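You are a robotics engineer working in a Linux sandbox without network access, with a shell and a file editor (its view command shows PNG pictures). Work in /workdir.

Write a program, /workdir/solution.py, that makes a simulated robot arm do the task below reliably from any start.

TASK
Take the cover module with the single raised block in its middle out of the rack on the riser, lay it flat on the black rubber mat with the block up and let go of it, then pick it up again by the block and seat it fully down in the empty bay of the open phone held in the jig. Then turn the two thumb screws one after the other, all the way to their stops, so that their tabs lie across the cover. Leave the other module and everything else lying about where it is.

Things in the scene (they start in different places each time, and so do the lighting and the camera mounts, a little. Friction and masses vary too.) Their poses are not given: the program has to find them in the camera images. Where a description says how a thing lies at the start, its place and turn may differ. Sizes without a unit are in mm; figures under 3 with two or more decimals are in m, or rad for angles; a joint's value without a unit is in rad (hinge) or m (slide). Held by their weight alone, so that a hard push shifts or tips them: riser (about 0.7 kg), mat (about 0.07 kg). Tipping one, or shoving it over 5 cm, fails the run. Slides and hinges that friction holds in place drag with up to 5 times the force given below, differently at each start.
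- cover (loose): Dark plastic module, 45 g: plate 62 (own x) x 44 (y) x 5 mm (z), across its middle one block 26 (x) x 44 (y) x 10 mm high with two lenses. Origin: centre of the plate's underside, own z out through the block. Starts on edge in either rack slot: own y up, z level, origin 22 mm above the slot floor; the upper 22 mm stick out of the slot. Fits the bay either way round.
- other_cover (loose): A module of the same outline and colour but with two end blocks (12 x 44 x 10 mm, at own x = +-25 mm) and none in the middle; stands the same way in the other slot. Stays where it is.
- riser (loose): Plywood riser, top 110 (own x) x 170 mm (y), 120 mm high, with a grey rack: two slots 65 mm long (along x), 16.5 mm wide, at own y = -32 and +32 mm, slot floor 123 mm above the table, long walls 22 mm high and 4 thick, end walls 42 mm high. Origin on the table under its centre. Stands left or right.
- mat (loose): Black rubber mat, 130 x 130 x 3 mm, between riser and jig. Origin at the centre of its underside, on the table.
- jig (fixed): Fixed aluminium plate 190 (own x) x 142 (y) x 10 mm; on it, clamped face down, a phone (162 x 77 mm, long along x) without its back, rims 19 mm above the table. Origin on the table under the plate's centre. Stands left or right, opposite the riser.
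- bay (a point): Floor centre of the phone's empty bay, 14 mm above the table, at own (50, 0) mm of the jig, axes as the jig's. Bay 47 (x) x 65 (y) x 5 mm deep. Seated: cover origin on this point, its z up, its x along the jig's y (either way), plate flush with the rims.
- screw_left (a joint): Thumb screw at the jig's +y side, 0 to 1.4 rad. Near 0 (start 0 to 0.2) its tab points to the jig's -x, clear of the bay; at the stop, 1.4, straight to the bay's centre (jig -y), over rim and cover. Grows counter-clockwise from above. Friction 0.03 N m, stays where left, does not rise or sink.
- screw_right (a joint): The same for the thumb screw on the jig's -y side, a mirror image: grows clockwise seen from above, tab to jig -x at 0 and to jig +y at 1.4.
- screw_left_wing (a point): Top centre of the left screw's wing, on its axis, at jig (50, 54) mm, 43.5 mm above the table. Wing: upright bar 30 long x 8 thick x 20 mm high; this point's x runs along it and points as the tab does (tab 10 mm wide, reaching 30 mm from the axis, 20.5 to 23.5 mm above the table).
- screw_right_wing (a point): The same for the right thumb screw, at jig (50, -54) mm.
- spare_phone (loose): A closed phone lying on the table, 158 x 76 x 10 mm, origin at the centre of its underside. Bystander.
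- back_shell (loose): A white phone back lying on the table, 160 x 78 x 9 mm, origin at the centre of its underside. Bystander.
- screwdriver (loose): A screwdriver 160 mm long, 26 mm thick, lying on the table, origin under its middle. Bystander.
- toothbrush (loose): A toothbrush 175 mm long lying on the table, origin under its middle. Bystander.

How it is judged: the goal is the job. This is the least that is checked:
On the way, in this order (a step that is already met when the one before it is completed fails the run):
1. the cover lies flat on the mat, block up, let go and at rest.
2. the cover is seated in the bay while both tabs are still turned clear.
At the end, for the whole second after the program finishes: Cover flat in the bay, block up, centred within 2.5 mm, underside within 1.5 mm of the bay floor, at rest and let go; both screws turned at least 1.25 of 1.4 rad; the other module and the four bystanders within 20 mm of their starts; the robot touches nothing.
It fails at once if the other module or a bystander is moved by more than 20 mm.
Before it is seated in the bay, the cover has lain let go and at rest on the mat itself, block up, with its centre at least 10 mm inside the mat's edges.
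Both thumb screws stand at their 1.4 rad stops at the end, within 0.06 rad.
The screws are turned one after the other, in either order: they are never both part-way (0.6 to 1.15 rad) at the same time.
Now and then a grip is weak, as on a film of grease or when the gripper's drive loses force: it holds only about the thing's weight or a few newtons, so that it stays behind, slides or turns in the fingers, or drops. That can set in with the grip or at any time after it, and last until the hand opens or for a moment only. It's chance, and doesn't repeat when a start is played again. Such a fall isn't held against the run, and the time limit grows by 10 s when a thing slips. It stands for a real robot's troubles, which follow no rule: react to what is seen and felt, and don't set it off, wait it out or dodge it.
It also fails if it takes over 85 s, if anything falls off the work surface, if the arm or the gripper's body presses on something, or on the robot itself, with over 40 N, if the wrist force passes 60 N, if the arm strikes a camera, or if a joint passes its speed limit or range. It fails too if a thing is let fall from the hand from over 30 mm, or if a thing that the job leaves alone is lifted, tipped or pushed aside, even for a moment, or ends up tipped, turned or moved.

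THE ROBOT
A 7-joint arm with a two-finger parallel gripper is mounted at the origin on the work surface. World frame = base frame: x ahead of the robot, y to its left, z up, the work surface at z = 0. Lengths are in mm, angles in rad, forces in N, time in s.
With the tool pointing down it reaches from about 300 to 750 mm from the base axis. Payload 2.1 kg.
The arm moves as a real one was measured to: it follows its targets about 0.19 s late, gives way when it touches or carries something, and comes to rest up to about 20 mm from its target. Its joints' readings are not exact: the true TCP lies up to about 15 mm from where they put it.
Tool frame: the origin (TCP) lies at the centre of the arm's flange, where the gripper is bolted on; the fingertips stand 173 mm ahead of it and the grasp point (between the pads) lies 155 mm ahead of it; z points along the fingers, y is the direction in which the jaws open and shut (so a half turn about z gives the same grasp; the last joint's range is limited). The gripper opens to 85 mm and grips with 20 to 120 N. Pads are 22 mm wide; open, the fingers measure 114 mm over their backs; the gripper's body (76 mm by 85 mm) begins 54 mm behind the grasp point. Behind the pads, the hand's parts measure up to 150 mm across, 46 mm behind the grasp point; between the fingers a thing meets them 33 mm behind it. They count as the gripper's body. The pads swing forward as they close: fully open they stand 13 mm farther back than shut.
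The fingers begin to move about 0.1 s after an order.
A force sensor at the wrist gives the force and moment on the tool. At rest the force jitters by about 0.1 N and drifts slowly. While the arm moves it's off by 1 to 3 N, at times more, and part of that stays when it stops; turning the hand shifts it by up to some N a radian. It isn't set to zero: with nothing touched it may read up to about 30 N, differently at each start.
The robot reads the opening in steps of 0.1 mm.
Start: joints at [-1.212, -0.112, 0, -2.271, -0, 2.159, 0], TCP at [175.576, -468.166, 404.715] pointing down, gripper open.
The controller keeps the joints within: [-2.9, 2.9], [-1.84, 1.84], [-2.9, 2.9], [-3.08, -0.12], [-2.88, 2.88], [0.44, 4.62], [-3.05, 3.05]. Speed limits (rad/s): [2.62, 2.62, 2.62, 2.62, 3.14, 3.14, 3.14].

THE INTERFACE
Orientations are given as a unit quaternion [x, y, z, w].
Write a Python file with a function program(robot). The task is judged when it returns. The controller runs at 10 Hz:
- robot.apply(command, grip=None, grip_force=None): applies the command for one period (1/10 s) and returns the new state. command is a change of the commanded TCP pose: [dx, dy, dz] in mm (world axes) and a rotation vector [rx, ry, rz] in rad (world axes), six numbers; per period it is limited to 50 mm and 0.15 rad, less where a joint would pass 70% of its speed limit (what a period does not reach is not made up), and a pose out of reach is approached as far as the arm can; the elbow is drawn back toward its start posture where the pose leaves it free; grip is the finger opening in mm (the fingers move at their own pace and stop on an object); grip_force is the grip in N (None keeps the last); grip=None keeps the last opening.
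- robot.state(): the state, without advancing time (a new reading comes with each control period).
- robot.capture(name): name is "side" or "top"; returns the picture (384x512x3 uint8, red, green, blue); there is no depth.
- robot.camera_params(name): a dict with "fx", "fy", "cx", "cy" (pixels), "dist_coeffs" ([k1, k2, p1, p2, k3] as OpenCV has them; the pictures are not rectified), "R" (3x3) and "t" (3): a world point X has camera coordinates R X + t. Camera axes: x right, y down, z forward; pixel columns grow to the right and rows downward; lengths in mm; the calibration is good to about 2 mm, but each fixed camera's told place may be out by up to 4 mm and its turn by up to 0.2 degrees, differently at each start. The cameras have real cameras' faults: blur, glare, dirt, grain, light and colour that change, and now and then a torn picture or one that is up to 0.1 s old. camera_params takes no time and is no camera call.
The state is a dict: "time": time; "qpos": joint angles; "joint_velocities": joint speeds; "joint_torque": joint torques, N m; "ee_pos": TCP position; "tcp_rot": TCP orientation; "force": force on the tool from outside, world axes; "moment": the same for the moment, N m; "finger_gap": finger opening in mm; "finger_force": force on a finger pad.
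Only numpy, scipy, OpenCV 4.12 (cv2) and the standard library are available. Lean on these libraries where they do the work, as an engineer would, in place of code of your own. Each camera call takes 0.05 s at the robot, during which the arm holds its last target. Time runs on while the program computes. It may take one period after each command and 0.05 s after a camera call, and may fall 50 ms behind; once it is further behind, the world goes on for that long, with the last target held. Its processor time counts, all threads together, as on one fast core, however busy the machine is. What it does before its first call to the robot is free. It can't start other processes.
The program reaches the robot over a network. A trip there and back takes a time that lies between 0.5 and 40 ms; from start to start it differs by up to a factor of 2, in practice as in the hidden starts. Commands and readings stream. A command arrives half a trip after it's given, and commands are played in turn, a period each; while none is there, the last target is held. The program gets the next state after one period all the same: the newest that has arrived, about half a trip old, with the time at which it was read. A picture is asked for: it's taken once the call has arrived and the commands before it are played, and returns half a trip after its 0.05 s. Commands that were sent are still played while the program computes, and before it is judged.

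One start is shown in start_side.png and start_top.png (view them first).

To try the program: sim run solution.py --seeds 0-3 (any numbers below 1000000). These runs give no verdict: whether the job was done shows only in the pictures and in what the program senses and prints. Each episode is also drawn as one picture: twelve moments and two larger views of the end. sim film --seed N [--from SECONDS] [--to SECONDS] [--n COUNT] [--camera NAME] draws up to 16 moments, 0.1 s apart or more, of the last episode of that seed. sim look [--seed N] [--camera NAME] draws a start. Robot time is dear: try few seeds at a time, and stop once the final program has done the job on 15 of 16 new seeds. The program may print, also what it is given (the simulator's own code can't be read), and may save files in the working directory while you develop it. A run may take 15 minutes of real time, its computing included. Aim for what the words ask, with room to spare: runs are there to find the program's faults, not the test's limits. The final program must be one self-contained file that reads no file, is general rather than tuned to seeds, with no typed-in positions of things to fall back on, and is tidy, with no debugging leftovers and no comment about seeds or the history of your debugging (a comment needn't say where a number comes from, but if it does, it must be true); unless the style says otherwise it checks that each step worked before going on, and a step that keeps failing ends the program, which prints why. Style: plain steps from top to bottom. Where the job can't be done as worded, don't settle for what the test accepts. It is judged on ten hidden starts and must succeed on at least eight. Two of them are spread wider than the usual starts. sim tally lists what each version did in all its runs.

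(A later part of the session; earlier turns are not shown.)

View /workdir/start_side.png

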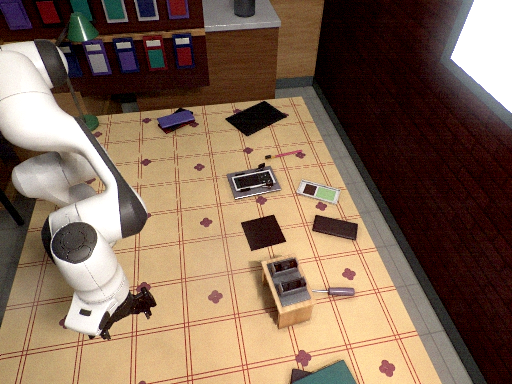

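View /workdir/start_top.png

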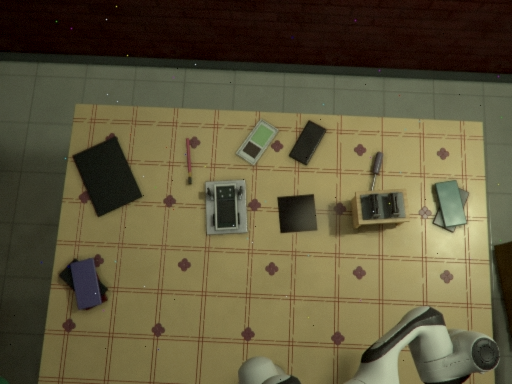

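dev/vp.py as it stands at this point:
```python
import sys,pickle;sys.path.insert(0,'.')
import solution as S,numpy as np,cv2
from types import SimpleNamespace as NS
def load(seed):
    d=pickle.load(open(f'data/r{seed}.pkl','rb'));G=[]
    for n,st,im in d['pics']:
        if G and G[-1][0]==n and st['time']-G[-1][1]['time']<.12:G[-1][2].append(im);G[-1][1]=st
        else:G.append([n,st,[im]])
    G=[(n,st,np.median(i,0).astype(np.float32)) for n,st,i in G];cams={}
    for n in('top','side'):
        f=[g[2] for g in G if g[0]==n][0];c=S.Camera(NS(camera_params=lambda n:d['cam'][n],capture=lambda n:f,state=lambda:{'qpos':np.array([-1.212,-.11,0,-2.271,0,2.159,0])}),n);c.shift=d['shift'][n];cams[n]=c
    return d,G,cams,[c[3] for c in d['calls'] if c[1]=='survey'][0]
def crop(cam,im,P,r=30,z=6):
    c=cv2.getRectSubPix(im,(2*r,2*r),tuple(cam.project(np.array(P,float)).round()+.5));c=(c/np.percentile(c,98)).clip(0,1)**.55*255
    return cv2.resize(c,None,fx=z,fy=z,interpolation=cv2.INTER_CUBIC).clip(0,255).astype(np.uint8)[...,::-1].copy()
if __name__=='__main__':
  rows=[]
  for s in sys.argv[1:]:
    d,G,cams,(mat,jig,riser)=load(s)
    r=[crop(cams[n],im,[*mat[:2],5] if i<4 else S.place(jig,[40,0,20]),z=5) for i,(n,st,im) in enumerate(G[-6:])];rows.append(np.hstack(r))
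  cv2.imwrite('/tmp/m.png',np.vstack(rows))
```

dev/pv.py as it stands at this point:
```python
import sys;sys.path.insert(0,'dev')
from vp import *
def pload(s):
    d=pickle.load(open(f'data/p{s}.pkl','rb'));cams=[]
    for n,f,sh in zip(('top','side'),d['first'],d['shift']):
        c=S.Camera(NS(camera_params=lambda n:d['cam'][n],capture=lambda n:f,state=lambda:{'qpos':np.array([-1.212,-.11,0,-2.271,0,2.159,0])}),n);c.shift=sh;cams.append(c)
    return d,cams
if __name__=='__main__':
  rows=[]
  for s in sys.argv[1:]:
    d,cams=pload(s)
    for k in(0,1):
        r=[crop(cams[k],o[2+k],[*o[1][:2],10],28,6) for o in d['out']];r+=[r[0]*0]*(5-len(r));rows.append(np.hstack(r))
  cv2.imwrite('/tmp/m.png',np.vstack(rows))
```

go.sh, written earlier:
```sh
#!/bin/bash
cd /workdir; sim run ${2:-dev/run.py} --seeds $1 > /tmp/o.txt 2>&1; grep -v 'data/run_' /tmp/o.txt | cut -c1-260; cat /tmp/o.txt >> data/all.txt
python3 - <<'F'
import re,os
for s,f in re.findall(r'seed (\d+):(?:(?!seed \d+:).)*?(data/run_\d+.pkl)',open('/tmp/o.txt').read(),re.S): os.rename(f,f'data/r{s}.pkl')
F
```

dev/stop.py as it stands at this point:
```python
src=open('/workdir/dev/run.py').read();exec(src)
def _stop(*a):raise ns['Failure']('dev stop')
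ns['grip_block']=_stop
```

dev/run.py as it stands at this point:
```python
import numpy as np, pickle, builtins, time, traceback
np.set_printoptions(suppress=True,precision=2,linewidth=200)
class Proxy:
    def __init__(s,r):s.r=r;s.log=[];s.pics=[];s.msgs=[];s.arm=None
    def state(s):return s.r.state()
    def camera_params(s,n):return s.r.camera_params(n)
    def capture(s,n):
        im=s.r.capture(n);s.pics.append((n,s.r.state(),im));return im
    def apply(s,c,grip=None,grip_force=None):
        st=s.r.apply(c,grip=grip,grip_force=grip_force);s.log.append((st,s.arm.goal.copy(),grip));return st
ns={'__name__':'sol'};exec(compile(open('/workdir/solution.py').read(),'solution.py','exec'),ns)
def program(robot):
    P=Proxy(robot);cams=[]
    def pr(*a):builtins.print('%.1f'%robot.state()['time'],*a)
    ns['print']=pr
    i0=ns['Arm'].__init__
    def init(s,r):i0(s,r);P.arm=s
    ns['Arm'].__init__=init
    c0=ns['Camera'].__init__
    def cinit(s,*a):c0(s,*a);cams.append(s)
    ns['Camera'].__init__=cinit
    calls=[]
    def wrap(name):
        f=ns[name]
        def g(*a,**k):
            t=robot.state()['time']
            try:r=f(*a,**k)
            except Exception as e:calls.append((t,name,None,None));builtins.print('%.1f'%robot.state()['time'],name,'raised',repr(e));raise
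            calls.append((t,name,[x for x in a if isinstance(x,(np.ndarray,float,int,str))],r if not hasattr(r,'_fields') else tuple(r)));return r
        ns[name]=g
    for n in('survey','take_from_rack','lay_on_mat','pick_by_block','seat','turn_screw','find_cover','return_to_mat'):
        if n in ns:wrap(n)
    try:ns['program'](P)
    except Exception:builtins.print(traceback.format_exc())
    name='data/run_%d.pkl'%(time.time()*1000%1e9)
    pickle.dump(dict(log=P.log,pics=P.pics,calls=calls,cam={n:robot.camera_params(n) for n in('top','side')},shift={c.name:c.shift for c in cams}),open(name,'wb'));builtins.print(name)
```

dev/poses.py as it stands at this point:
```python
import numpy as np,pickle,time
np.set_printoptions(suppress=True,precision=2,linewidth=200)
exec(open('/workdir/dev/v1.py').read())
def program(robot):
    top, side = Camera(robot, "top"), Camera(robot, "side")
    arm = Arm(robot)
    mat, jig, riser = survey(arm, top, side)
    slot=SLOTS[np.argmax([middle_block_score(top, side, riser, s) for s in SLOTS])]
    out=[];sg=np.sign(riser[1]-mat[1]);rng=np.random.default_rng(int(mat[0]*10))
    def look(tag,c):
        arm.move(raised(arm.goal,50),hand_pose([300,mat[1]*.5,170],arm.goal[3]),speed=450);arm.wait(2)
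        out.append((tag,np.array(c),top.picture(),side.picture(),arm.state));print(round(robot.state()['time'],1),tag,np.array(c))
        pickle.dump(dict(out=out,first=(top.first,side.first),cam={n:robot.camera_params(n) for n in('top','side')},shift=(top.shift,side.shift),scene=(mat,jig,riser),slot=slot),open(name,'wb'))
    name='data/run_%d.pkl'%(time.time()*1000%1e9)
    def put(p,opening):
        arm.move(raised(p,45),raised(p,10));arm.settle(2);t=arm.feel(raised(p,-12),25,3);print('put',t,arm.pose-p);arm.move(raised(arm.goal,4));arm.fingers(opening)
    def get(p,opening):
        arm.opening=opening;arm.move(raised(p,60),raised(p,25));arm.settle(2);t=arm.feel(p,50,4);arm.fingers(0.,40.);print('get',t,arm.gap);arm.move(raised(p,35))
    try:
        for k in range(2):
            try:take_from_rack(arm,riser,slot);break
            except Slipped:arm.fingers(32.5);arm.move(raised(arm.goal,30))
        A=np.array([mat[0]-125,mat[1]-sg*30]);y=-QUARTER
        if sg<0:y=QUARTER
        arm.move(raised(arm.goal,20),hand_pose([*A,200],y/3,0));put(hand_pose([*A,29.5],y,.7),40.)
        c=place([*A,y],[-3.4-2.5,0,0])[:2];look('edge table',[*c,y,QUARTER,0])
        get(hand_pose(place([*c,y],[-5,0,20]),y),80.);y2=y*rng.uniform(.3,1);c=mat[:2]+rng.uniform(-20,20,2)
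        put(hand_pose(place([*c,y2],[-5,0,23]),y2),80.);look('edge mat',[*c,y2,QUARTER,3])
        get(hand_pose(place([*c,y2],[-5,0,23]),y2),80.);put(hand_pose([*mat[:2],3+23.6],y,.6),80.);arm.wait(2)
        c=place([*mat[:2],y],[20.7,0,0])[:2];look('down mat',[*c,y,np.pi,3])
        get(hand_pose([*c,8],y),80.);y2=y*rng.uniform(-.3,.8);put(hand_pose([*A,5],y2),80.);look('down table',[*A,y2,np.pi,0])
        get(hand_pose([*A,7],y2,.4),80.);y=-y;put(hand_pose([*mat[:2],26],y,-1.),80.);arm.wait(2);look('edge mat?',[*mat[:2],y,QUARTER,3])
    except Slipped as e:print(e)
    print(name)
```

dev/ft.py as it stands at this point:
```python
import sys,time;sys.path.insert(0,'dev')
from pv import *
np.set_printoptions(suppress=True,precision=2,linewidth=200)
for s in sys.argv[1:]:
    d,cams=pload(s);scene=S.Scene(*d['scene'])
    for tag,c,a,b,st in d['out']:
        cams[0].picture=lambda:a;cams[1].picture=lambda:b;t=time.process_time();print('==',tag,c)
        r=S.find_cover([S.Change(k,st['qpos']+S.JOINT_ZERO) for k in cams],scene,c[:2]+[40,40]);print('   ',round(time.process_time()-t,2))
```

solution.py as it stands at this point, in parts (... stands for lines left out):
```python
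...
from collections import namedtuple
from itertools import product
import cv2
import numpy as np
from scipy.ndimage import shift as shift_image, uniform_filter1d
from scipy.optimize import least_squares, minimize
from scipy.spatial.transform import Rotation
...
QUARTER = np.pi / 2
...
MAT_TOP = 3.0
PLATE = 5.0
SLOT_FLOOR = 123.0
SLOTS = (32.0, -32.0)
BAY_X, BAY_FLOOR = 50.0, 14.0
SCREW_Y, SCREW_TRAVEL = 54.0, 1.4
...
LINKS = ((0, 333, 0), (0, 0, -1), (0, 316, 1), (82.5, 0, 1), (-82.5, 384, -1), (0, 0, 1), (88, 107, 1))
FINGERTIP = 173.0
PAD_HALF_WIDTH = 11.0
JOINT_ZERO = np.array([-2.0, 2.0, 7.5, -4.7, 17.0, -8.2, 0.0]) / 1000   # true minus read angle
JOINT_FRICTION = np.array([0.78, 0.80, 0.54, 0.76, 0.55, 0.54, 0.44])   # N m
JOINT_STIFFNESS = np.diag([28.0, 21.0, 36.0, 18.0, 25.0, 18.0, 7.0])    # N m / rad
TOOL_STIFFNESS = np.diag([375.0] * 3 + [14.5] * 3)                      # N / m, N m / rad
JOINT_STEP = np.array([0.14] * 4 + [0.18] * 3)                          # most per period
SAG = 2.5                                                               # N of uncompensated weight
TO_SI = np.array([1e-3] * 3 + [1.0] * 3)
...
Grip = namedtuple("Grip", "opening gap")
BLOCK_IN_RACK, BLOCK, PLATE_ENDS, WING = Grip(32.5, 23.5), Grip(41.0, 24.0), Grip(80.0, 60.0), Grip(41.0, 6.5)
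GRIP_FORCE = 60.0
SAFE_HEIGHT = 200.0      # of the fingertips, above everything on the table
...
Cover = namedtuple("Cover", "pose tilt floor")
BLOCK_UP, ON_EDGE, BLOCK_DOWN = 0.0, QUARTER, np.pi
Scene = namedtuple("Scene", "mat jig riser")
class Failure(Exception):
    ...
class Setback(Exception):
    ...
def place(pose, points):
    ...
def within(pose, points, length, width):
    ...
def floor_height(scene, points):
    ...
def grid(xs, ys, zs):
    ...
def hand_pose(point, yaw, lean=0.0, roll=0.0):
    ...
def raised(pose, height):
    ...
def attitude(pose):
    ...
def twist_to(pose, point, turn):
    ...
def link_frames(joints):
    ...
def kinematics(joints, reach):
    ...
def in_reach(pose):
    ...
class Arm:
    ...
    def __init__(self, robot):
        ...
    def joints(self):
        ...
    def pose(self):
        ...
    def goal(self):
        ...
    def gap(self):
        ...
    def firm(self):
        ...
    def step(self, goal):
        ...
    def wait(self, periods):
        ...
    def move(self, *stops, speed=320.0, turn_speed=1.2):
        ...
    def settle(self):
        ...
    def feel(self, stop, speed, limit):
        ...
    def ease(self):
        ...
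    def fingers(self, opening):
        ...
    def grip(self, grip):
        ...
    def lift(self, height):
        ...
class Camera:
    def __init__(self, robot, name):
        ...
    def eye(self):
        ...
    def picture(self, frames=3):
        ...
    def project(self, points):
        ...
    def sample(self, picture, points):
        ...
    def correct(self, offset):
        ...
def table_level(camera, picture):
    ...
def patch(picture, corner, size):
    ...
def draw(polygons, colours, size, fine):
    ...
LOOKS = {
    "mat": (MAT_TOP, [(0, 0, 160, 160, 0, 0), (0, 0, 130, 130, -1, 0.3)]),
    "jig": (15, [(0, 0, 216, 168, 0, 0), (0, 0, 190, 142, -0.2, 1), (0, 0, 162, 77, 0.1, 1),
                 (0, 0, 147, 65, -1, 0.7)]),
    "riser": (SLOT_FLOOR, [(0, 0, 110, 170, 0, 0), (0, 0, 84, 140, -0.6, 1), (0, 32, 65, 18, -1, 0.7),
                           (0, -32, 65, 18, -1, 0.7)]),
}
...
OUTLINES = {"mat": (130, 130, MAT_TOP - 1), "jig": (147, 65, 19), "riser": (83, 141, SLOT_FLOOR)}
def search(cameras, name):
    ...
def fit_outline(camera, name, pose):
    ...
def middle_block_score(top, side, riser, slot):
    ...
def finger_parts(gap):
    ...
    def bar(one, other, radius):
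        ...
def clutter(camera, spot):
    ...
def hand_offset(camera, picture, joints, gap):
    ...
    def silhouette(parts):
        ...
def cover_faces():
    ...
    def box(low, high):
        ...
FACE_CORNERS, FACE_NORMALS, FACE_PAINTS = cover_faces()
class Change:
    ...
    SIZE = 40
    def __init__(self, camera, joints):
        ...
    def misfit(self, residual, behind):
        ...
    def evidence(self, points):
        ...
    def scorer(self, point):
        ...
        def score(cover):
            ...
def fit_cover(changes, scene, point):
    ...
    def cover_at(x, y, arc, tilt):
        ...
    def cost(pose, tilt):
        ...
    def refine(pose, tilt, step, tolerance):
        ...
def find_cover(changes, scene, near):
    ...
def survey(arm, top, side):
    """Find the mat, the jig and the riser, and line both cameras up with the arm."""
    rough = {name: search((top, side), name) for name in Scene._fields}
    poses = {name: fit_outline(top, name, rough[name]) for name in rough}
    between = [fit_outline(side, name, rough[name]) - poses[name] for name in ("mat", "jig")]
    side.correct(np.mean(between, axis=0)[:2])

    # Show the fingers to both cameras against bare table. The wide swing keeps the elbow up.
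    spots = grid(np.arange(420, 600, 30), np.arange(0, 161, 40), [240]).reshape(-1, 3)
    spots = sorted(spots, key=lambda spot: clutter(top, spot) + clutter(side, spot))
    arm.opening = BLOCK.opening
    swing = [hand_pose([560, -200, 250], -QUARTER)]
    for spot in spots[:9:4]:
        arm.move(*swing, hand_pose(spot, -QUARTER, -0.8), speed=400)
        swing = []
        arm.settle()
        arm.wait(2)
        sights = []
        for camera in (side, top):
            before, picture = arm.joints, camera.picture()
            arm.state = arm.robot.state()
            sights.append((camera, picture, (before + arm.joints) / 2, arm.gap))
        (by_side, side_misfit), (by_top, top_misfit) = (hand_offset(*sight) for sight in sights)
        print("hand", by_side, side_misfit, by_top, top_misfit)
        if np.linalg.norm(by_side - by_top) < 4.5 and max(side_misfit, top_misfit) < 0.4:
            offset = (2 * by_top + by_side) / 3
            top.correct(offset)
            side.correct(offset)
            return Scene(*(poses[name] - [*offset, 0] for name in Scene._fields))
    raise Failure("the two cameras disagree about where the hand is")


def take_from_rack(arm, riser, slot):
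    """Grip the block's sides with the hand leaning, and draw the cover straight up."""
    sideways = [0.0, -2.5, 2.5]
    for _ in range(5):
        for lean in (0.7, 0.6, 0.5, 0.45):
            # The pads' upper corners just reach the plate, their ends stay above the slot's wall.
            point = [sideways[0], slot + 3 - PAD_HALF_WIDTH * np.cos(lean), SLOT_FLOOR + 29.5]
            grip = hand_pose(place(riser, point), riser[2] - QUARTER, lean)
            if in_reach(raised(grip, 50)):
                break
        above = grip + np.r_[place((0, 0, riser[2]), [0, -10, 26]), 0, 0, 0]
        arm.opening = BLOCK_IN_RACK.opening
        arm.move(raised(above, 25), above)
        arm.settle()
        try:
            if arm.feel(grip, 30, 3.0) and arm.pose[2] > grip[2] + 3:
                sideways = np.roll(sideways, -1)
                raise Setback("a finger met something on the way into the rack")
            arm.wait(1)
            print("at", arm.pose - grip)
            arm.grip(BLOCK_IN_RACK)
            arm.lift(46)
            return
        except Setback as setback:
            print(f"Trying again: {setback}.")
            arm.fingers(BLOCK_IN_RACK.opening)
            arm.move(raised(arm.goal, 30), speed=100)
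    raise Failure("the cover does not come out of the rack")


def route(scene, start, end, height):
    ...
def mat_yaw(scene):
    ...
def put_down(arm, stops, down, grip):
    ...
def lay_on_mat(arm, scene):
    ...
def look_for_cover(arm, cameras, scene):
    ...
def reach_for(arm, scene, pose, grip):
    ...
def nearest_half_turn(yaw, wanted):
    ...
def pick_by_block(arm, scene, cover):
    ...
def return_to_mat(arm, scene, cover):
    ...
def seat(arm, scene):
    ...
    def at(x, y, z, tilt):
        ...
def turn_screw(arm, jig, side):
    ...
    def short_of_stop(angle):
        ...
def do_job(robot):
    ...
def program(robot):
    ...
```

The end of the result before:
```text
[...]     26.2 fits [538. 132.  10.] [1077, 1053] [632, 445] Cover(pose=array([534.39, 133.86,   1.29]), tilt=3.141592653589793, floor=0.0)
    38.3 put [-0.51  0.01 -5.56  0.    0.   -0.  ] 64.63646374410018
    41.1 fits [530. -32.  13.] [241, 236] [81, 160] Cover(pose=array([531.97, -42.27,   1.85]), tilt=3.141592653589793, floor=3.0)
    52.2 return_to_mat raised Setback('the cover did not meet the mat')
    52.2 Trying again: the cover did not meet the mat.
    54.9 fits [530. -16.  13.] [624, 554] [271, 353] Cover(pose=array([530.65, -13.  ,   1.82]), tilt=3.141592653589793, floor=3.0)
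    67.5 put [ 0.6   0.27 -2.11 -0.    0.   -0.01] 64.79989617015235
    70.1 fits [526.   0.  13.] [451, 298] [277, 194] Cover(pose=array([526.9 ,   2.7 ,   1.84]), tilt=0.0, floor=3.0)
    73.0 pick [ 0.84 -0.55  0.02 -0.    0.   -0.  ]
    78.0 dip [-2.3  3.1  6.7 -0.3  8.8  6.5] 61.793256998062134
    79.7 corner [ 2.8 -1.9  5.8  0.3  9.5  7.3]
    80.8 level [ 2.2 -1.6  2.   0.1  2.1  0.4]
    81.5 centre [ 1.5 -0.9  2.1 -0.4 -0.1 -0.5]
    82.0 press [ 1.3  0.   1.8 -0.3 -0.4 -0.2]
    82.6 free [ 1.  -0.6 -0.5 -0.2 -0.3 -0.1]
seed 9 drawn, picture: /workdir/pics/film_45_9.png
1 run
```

```bash
cd /workdir; sim film --seed 9 --from 23 --to 53 --n 16; cat > dev/lk.py <<'E'
import sys;sys.path.insert(0,'dev')
from vp import *
out=[]
for a in sys.argv[1:]:
    s,t,x,y=map(float,a.split(','));d,G,cams,sc=load(int(s))
    for n in('top','side'):
        g=min([g for g in G if g[0]==n],key=lambda g:abs(g[1]['time']-t));out.append(crop(cams[n],g[2],[x,y,10],36,5))
out+=[out[0]*0]*(-len(out)%4);cv2.imwrite('/tmp/m.png',np.vstack([np.hstack(out[i:i+4]) for i in range(0,len(out),4)]))
E
python3 dev/lk.py 7,14,505,-90 8,14.5,375,115 8,20.6,375,115
```

View /tmp/m.png

View /workdir/pics/film_44_7.png

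```text
picture: /workdir/pics/part_1_9.png
```

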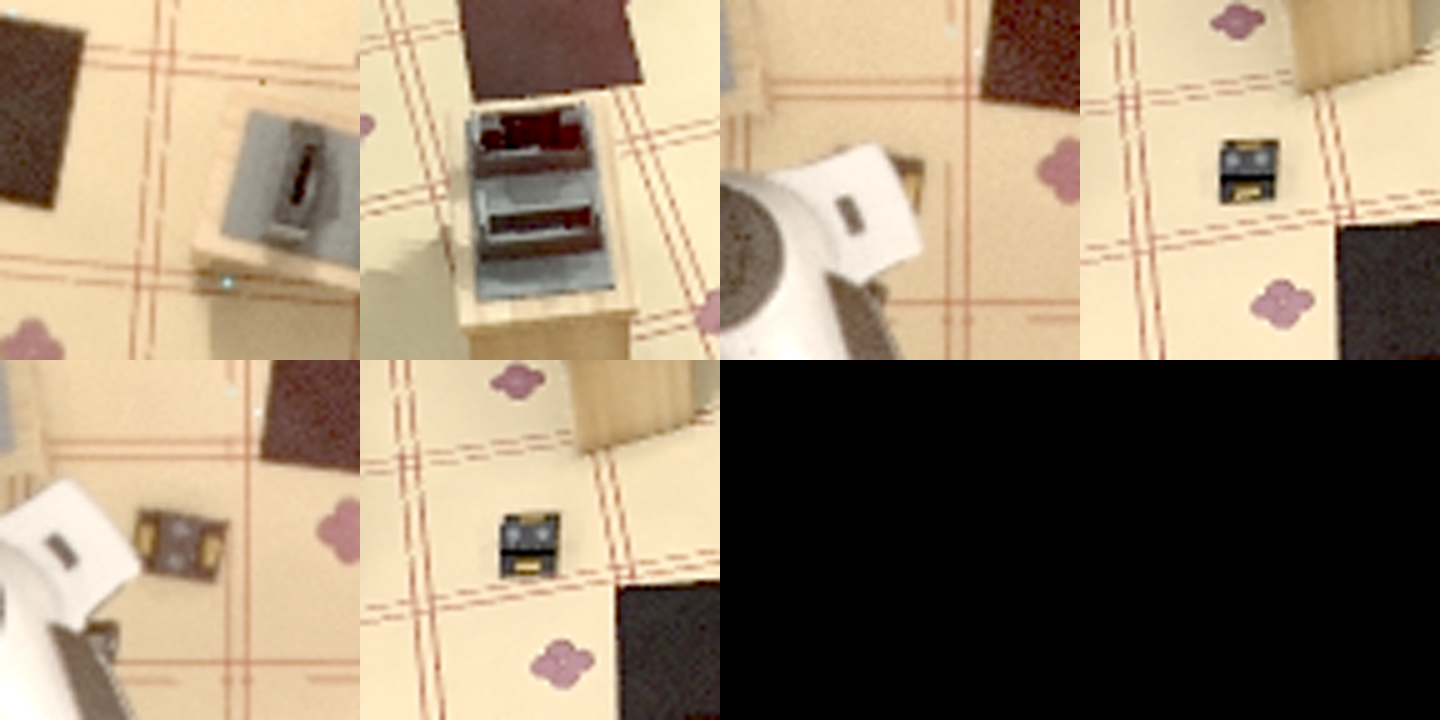

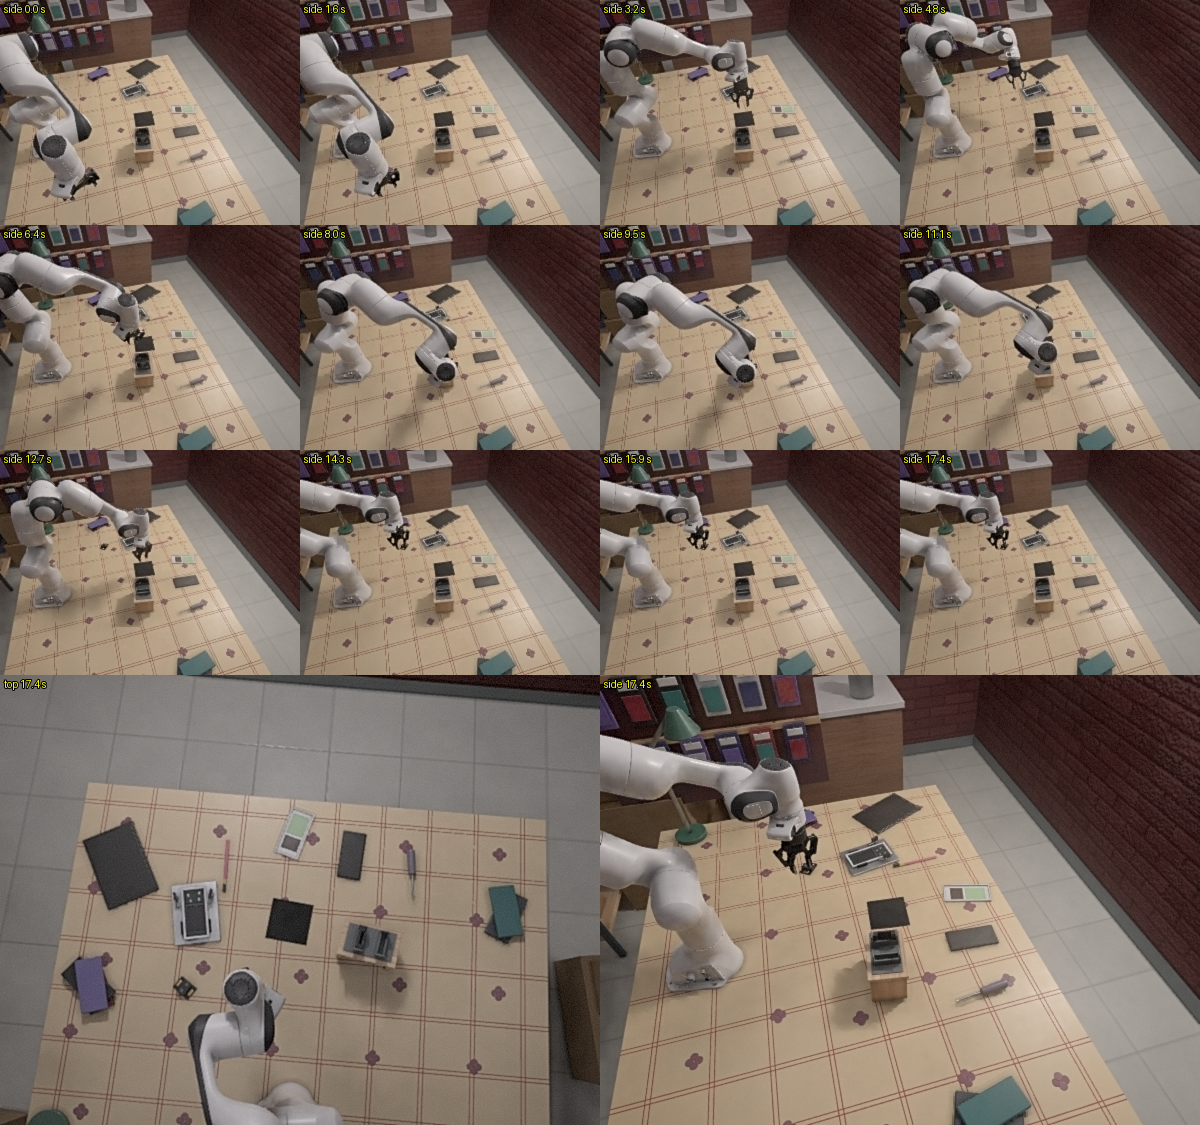

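View /workdir/pics/part_1_9.png

```bash
cd /workdir; ls data/r*.pkl; python3 - <<'E'
s=open('dev/run.py').read()
s=s.replace("st=s.r.apply(c,grip=grip,grip_force=grip_force);","\n        if s.r.state()['time']>83:raise RuntimeError('time')\n        st=s.r.apply(c,grip=grip,grip_force=grip_force);").replace("        \n        if","        if")
open('dev/run.py','w').write(s)
E
sim film --seed 9 --from 25 --to 70 --n 16 --camera top
```

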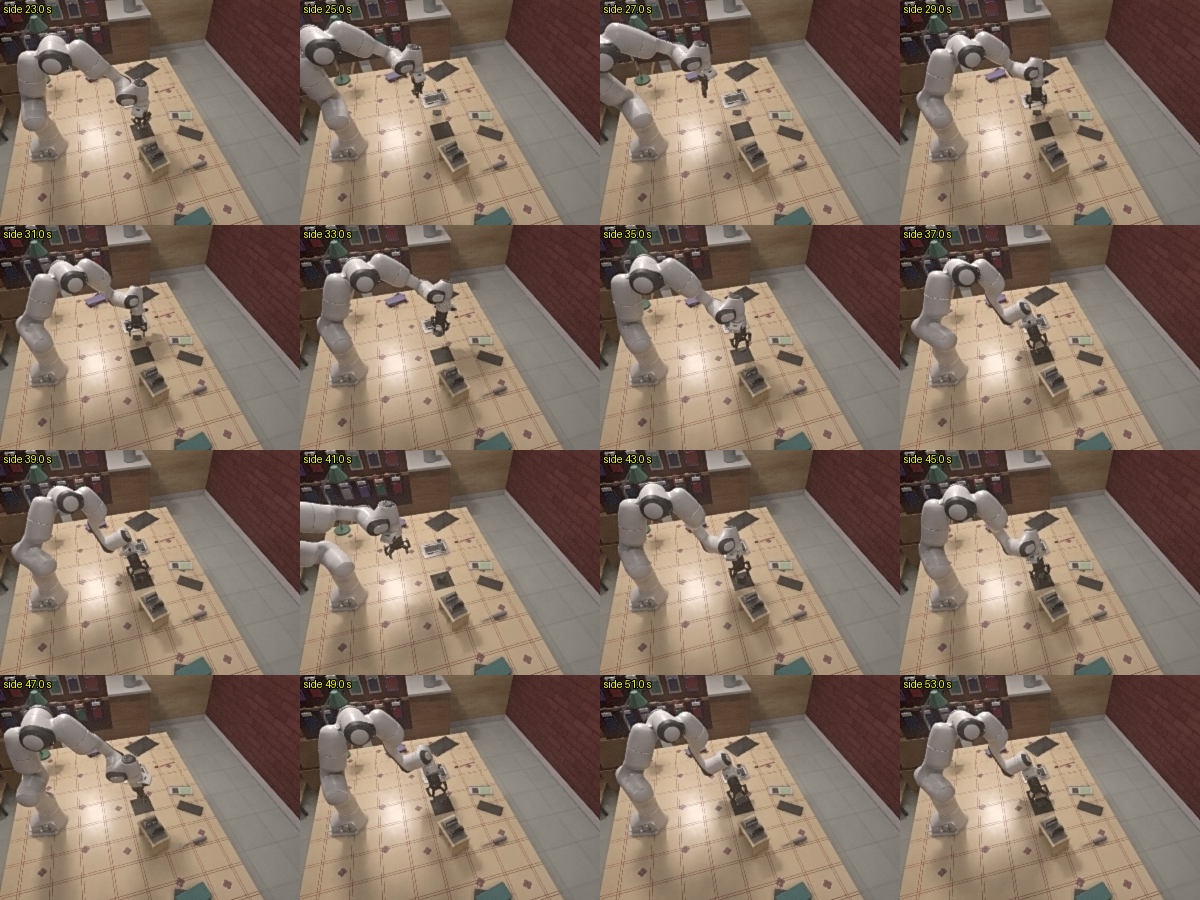

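```text
data/r19.pkl
data/r2.pkl
data/r20.pkl
data/r3.pkl
data/r5.pkl
data/r7.pkl
data/r8.pkl
picture: /workdir/pics/part_2_9.png
```

```bash
cd /workdir; python3 - <<'E'
s=open('dev/poses.py').read()
s=s.replace("/workdir/dev/v1.py","/workdir/solution.py").replace("Slipped","Setback").replace("arm.settle(2)","arm.settle()").replace("arm.fingers(0.,40.)","arm.fingers(0.)")
s=s.replace('''        for k in range(2):
            try:take_from_rack(arm,riser,slot);break
            except Setback:arm.fingers(32.5);arm.move(raised(arm.goal,30))
''','''        take_from_rack(arm,riser,slot)
''').replace("A=np.array([mat[0]-125,mat[1]-sg*30])","A=np.array([mat[0]-10,mat[1]-sg*115]) if mat[0]<520 else np.array([mat[0]-110,mat[1]-sg*30])")
s=s.replace("hand_pose([300,mat[1]*.5,170],arm.goal[3])","hand_pose([305,mat[1]+90,200],arm.goal[3])")
s=s.replace("put(hand_pose([*A,29.5],y,.7),40.)\n        c=place([*A,y],[-3.4-2.5,0,0])[:2];look('edge table',[*c,y,QUARTER,0])\n        get(hand_pose(place([*c,y],[-5,0,20]),y),80.)","put(hand_pose([*mat[:2],32.5],y,.7),40.)\n        c=place([*mat[:2],y],[-5.4,0,0])[:2];look('edge mat',[*c,y,QUARTER,3])\n        get(hand_pose(place([*c,y],[-5,0,23]),y),80.)")
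s=s.replace("y2=y*rng.uniform(.3,1);c=mat[:2]+rng.uniform(-20,20,2)","y2=-y*rng.uniform(.5,1);c=mat[:2]+rng.uniform(-20,20,2)").replace("hand_pose([*A,200],y/3,0)","hand_pose([*mat[:2],200],y/3,0)")
s=s.replace("get(hand_pose([*c,8],y),80.);y2=y*rng.uniform(-.3,.8);put(hand_pose([*A,5],y2),80.);look('down table',[*A,y2,np.pi,0])\n        get(hand_pose([*A,7],y2,.4),80.);y=-y;put(hand_pose([*mat[:2],26],y,-1.),80.);arm.wait(2);look('edge mat?',[*mat[:2],y,QUARTER,3])",
"return_to_mat(arm,Scene(mat,jig,riser),Cover(np.array([*c,y]),np.pi,3.));look('rolled',[*mat[:2],0,0,3])")
open('dev/poses.py','w').write(s)
E
dev/go.sh 9-11 dev/poses.py | grep -v -e hand -e get -e put; for s in 9 10 11; do mv data/r$s.pkl data/p$s.pkl; done; python3 dev/pv.py 9 10 11; sed -i 's/c\[:2\]+\[40,40\]/c[:2]/' dev/ft.py; OMP_NUM_THREADS=1 python3 dev/ft.py 9 10 11 | grep -v '^    [012]'
```

View /tmp/m.png

```text
  peaks (forces smoothed over 0.04 s; joint_speed as a share of its limit): {'wrist_N': 11.03, 'joint_speed': 0.64}
  printed:
    at [ 1.45 -0.71 -0.35 -0.   -0.01  0.  ]
    19.1 edge mat [531.3  -22.68   1.57   1.57   3.  ]
    30.1 edge mat [512.08 -10.6   -1.3    1.57   3.  ]
    40.8 down mat [531.3    3.42   1.57   3.14   3.  ]
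    53.7 rolled [531.3  -17.28   0.     0.     3.  ]
  peaks (forces smoothed over 0.04 s; joint_speed as a share of its limit): {'wrist_N': 10.02, 'joint_speed': 0.6}
  printed:
    at [ 0.01 -0.66  0.72  0.    0.    0.  ]
    Trying again: the grip went weak.
    at [ 0.1  -1.    0.53  0.   -0.    0.  ]
    Trying again: the grip went weak.
    at [ 0.   -0.73  0.6   0.    0.    0.  ]
    27.9 edge mat [546.08   2.09  -1.57   1.57   3.  ]
    38.1 edge mat [546.64 -18.74   0.87   1.57   3.  ]
    49.5 down mat [546.08 -24.01  -1.57   3.14   3.  ]
    62.1 rolled [546.08  -3.31   0.     0.     3.  ]
  peaks (forces smoothed over 0.04 s; joint_speed as a share of its limit): {'wrist_N': 9.24, 'joint_speed': 0.55}
  printed:
    at [ 0.36 -0.45  1.1   0.    0.    0.  ]
    18.0 edge mat [624.05  46.87  -1.57   1.57   3.  ]
    29.3 edge mat [624.82  47.8    1.47   1.57   3.  ]
    41.4 down mat [624.05  20.77  -1.57   3.14   3.  ]
    54.3 rolled [624.05  41.47   0.     0.     3.  ]
seed 9 drawn, picture: /workdir/pics/film_48_9.png
seed 10 drawn, picture: /workdir/pics/film_48_10.png
seed 11 drawn, picture: /workdir/pics/film_48_11.png
3 run
== edge mat [531.3  -22.68   1.57   1.57   3.  ]
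fits [534. -24.  13.] [272, 199] [69, 203] Cover(pose=array([529.33, -19.98,   1.59]), tilt=1.5707963267948966, floor=3.0)
== edge mat [512.08 -10.6   -1.3    1.57   3.  ]
fits [518.  -8.  13.] [192, 119] [79, 114] Cover(pose=array([512.08, -10.78,  -1.28]), tilt=1.5707963267948966, floor=3.0)
== down mat [531.3    3.42   1.57   3.14   3.  ]
fits [526.   0.  13.] [578, 488] [239, 339] Cover(pose=array([530.01,   1.41,   1.57]), tilt=3.141592653589793, floor=3.0)
== rolled [531.3  -17.28   0.     0.     3.  ]
fits [522.   0.  13.] [446, 293] [271, 196] Cover(pose=array([526.33,   2.5 ,   1.83]), tilt=0.0, floor=3.0)
== edge mat [546.08   2.09  -1.57   1.57   3.  ]
fits [546.  -8.  13.] [77, 83] [66, 17] Cover(pose=array([549.45, -13.14,   1.61]), tilt=3.141592653589793, floor=3.0)
fits [514. -40.  13.] [56, 56] [-6, 62] Cover(pose=array([518.08, -52.96,   1.65]), tilt=1.5707963267948966, floor=3.0)
fits [578.  24.  13.] [55, 35] [45, 10] Cover(pose=array([545.79,   5.81,   1.97]), tilt=1.5707963267948966, floor=3.0)
== edge mat [546.64 -18.74   0.87   1.57   3.  ]
fits [546. -20.  13.] [160, 117] [136, 24] Cover(pose=array([543.41, -20.71,   0.86]), tilt=1.5707963267948966, floor=3.0)
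fits [502. -32.  13.] [145, 143] [-4, 150] Cover(pose=array([502.55, -49.71,  -2.21]), tilt=1.5707963267948966, floor=3.0)
fits [ 502. -240.   20.] [16, 8] [-21, 37] Cover(pose=array([ 499.63, -249.33,    2.97]), tilt=1.5707963267948966, floor=10.0)
== down mat [546.08 -24.01  -1.57   3.14   3.  ]
fits [546. -24.  13.] [752, 698] [539, 213] Cover(pose=array([543.61, -22.36,   1.58]), tilt=3.141592653589793, floor=3.0)
== rolled [546.08  -3.31   0.     0.     3.  ]
fits [542. -24.  13.] [490, 272] [377, 133] Cover(pose=array([539.71, -21.25,   1.3 ]), tilt=0.0, floor=3.0)
== edge mat [624.05  46.87  -1.57   1.57   3.  ]
fits [630.  48.  13.] [174, 109] [70, 104] Cover(pose=array([624.65,  48.39,  -1.56]), tilt=1.5707963267948966, floor=3.0)
== edge mat [624.82  47.8    1.47   1.57   3.  ]
fits [622.  40.  13.] [245, 175] [60, 185] Cover(pose=array([624.32,  47.26,   1.45]), tilt=1.5707963267948966, floor=3.0)
== down mat [624.05  20.77  -1.57   3.14   3.  ]
fits [610.   8.  13.] [342, 284] [24, 318] Cover(pose=array([622.06,  17.91,   1.59]), tilt=3.141592653589793, floor=3.0)
== rolled [624.05  41.47   0.     0.     3.  ]
fits [626.  20.  13.] [267, 146] [157, 130] Cover(pose=array([620.08,  22.84,   1.35]), tilt=0.0, floor=3.0)
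```

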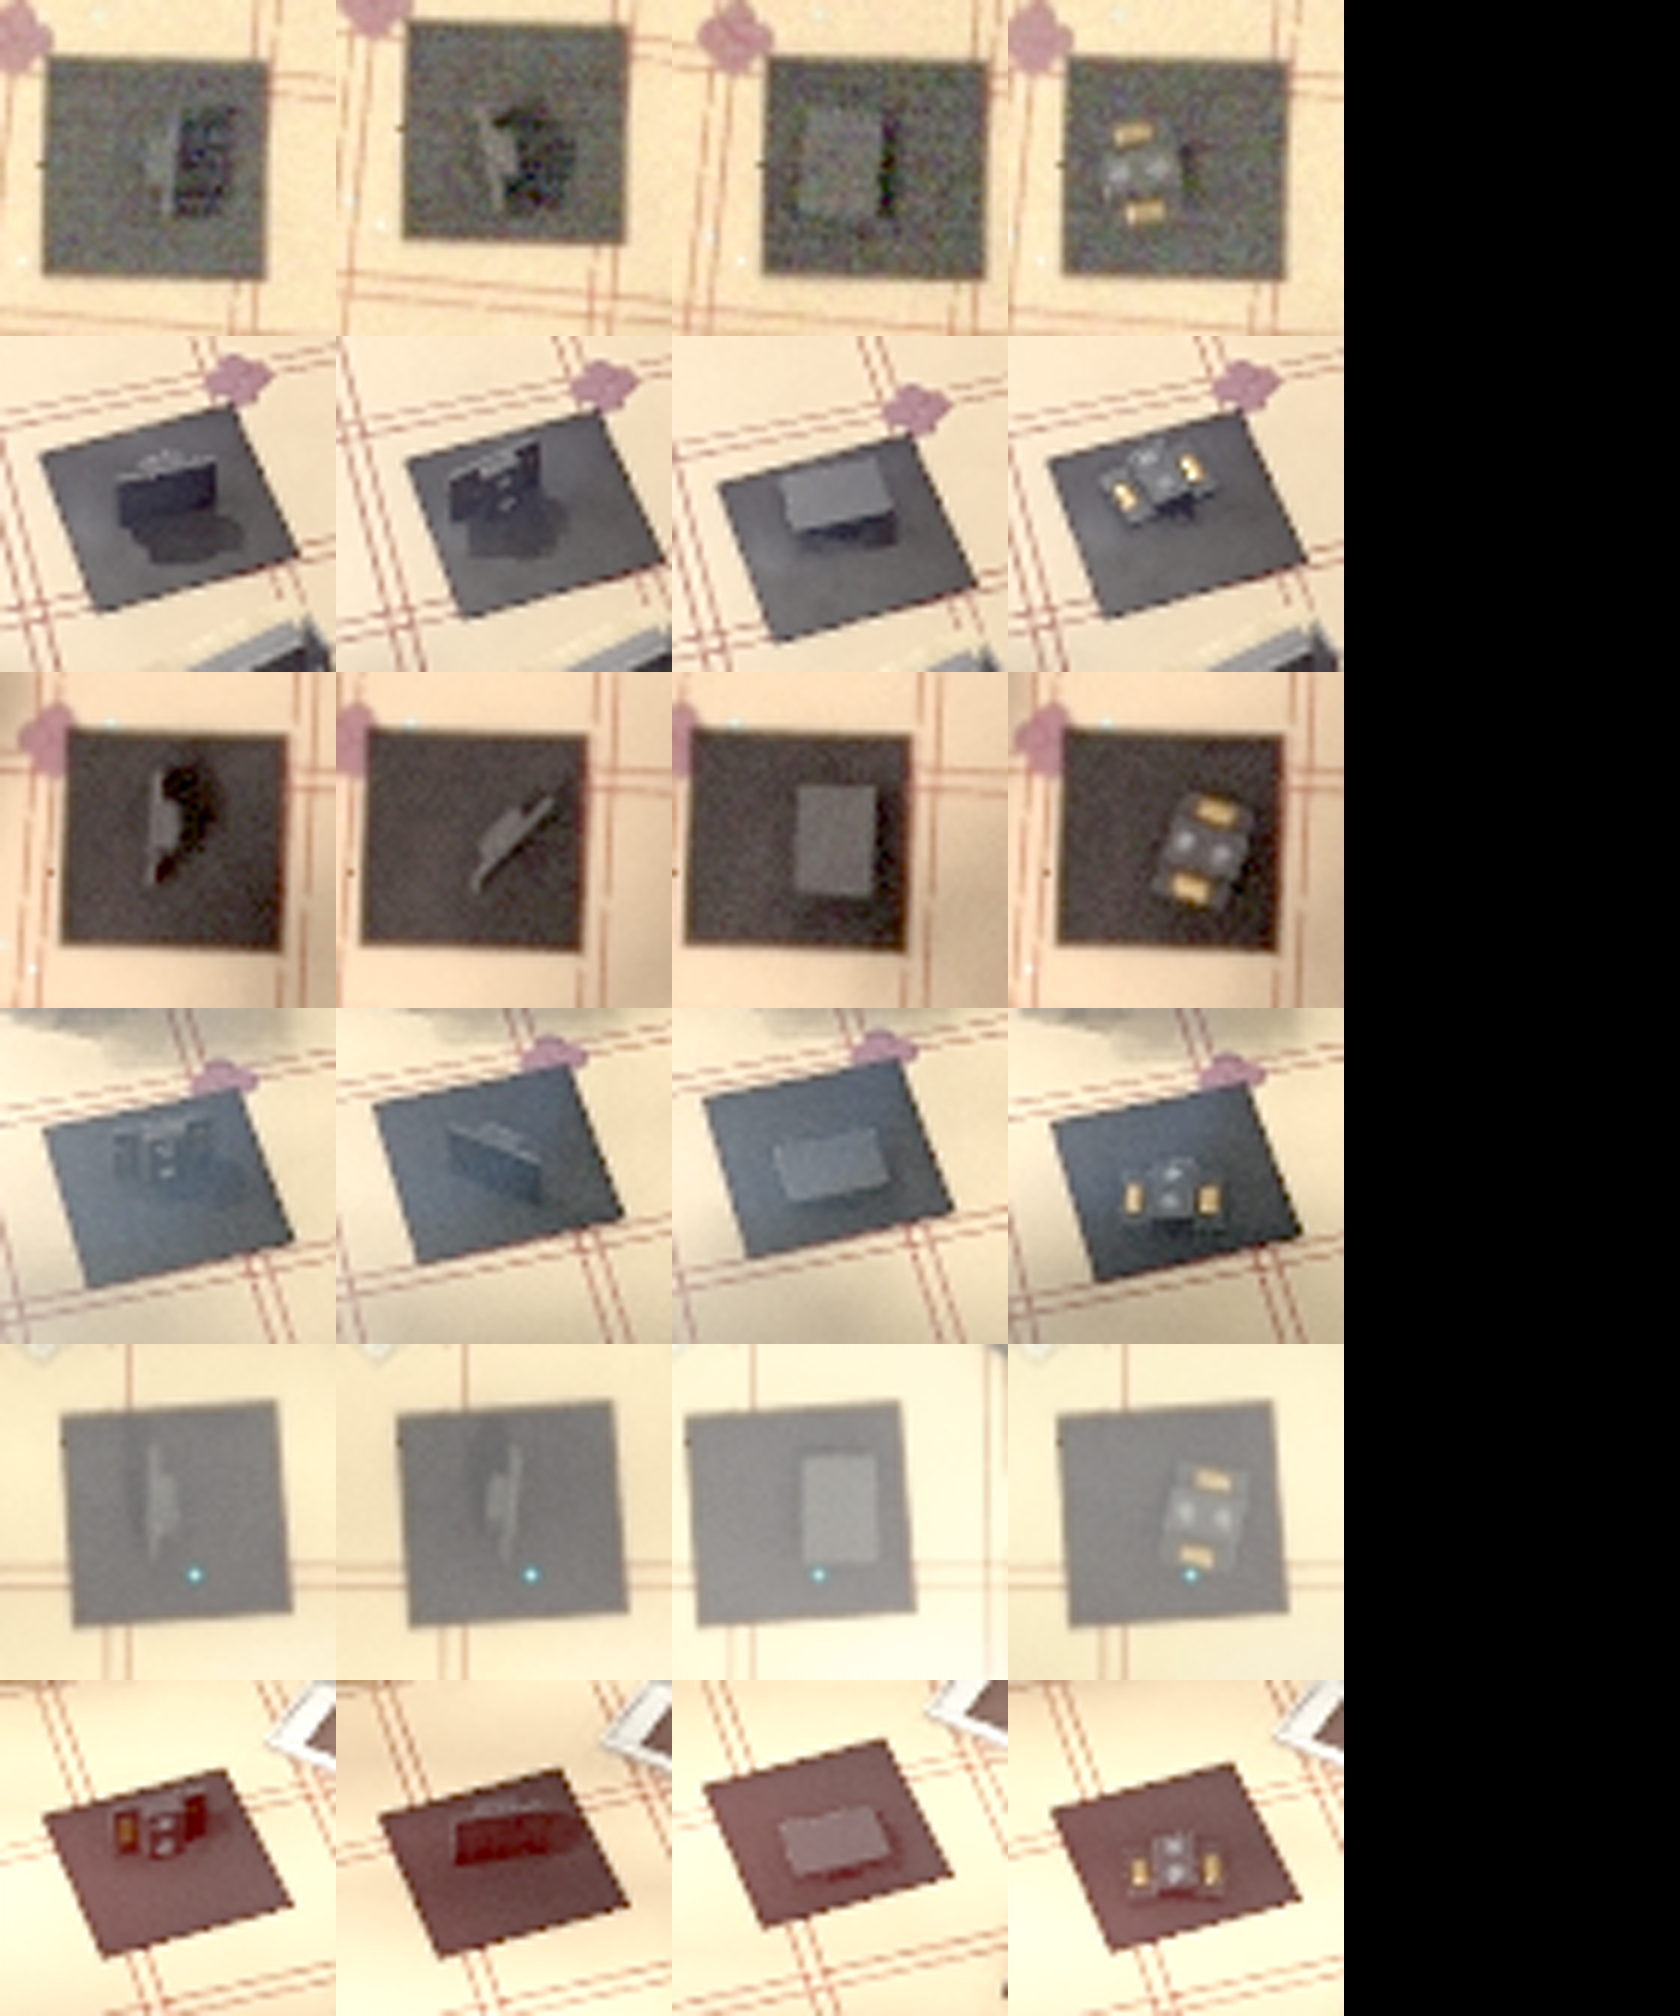

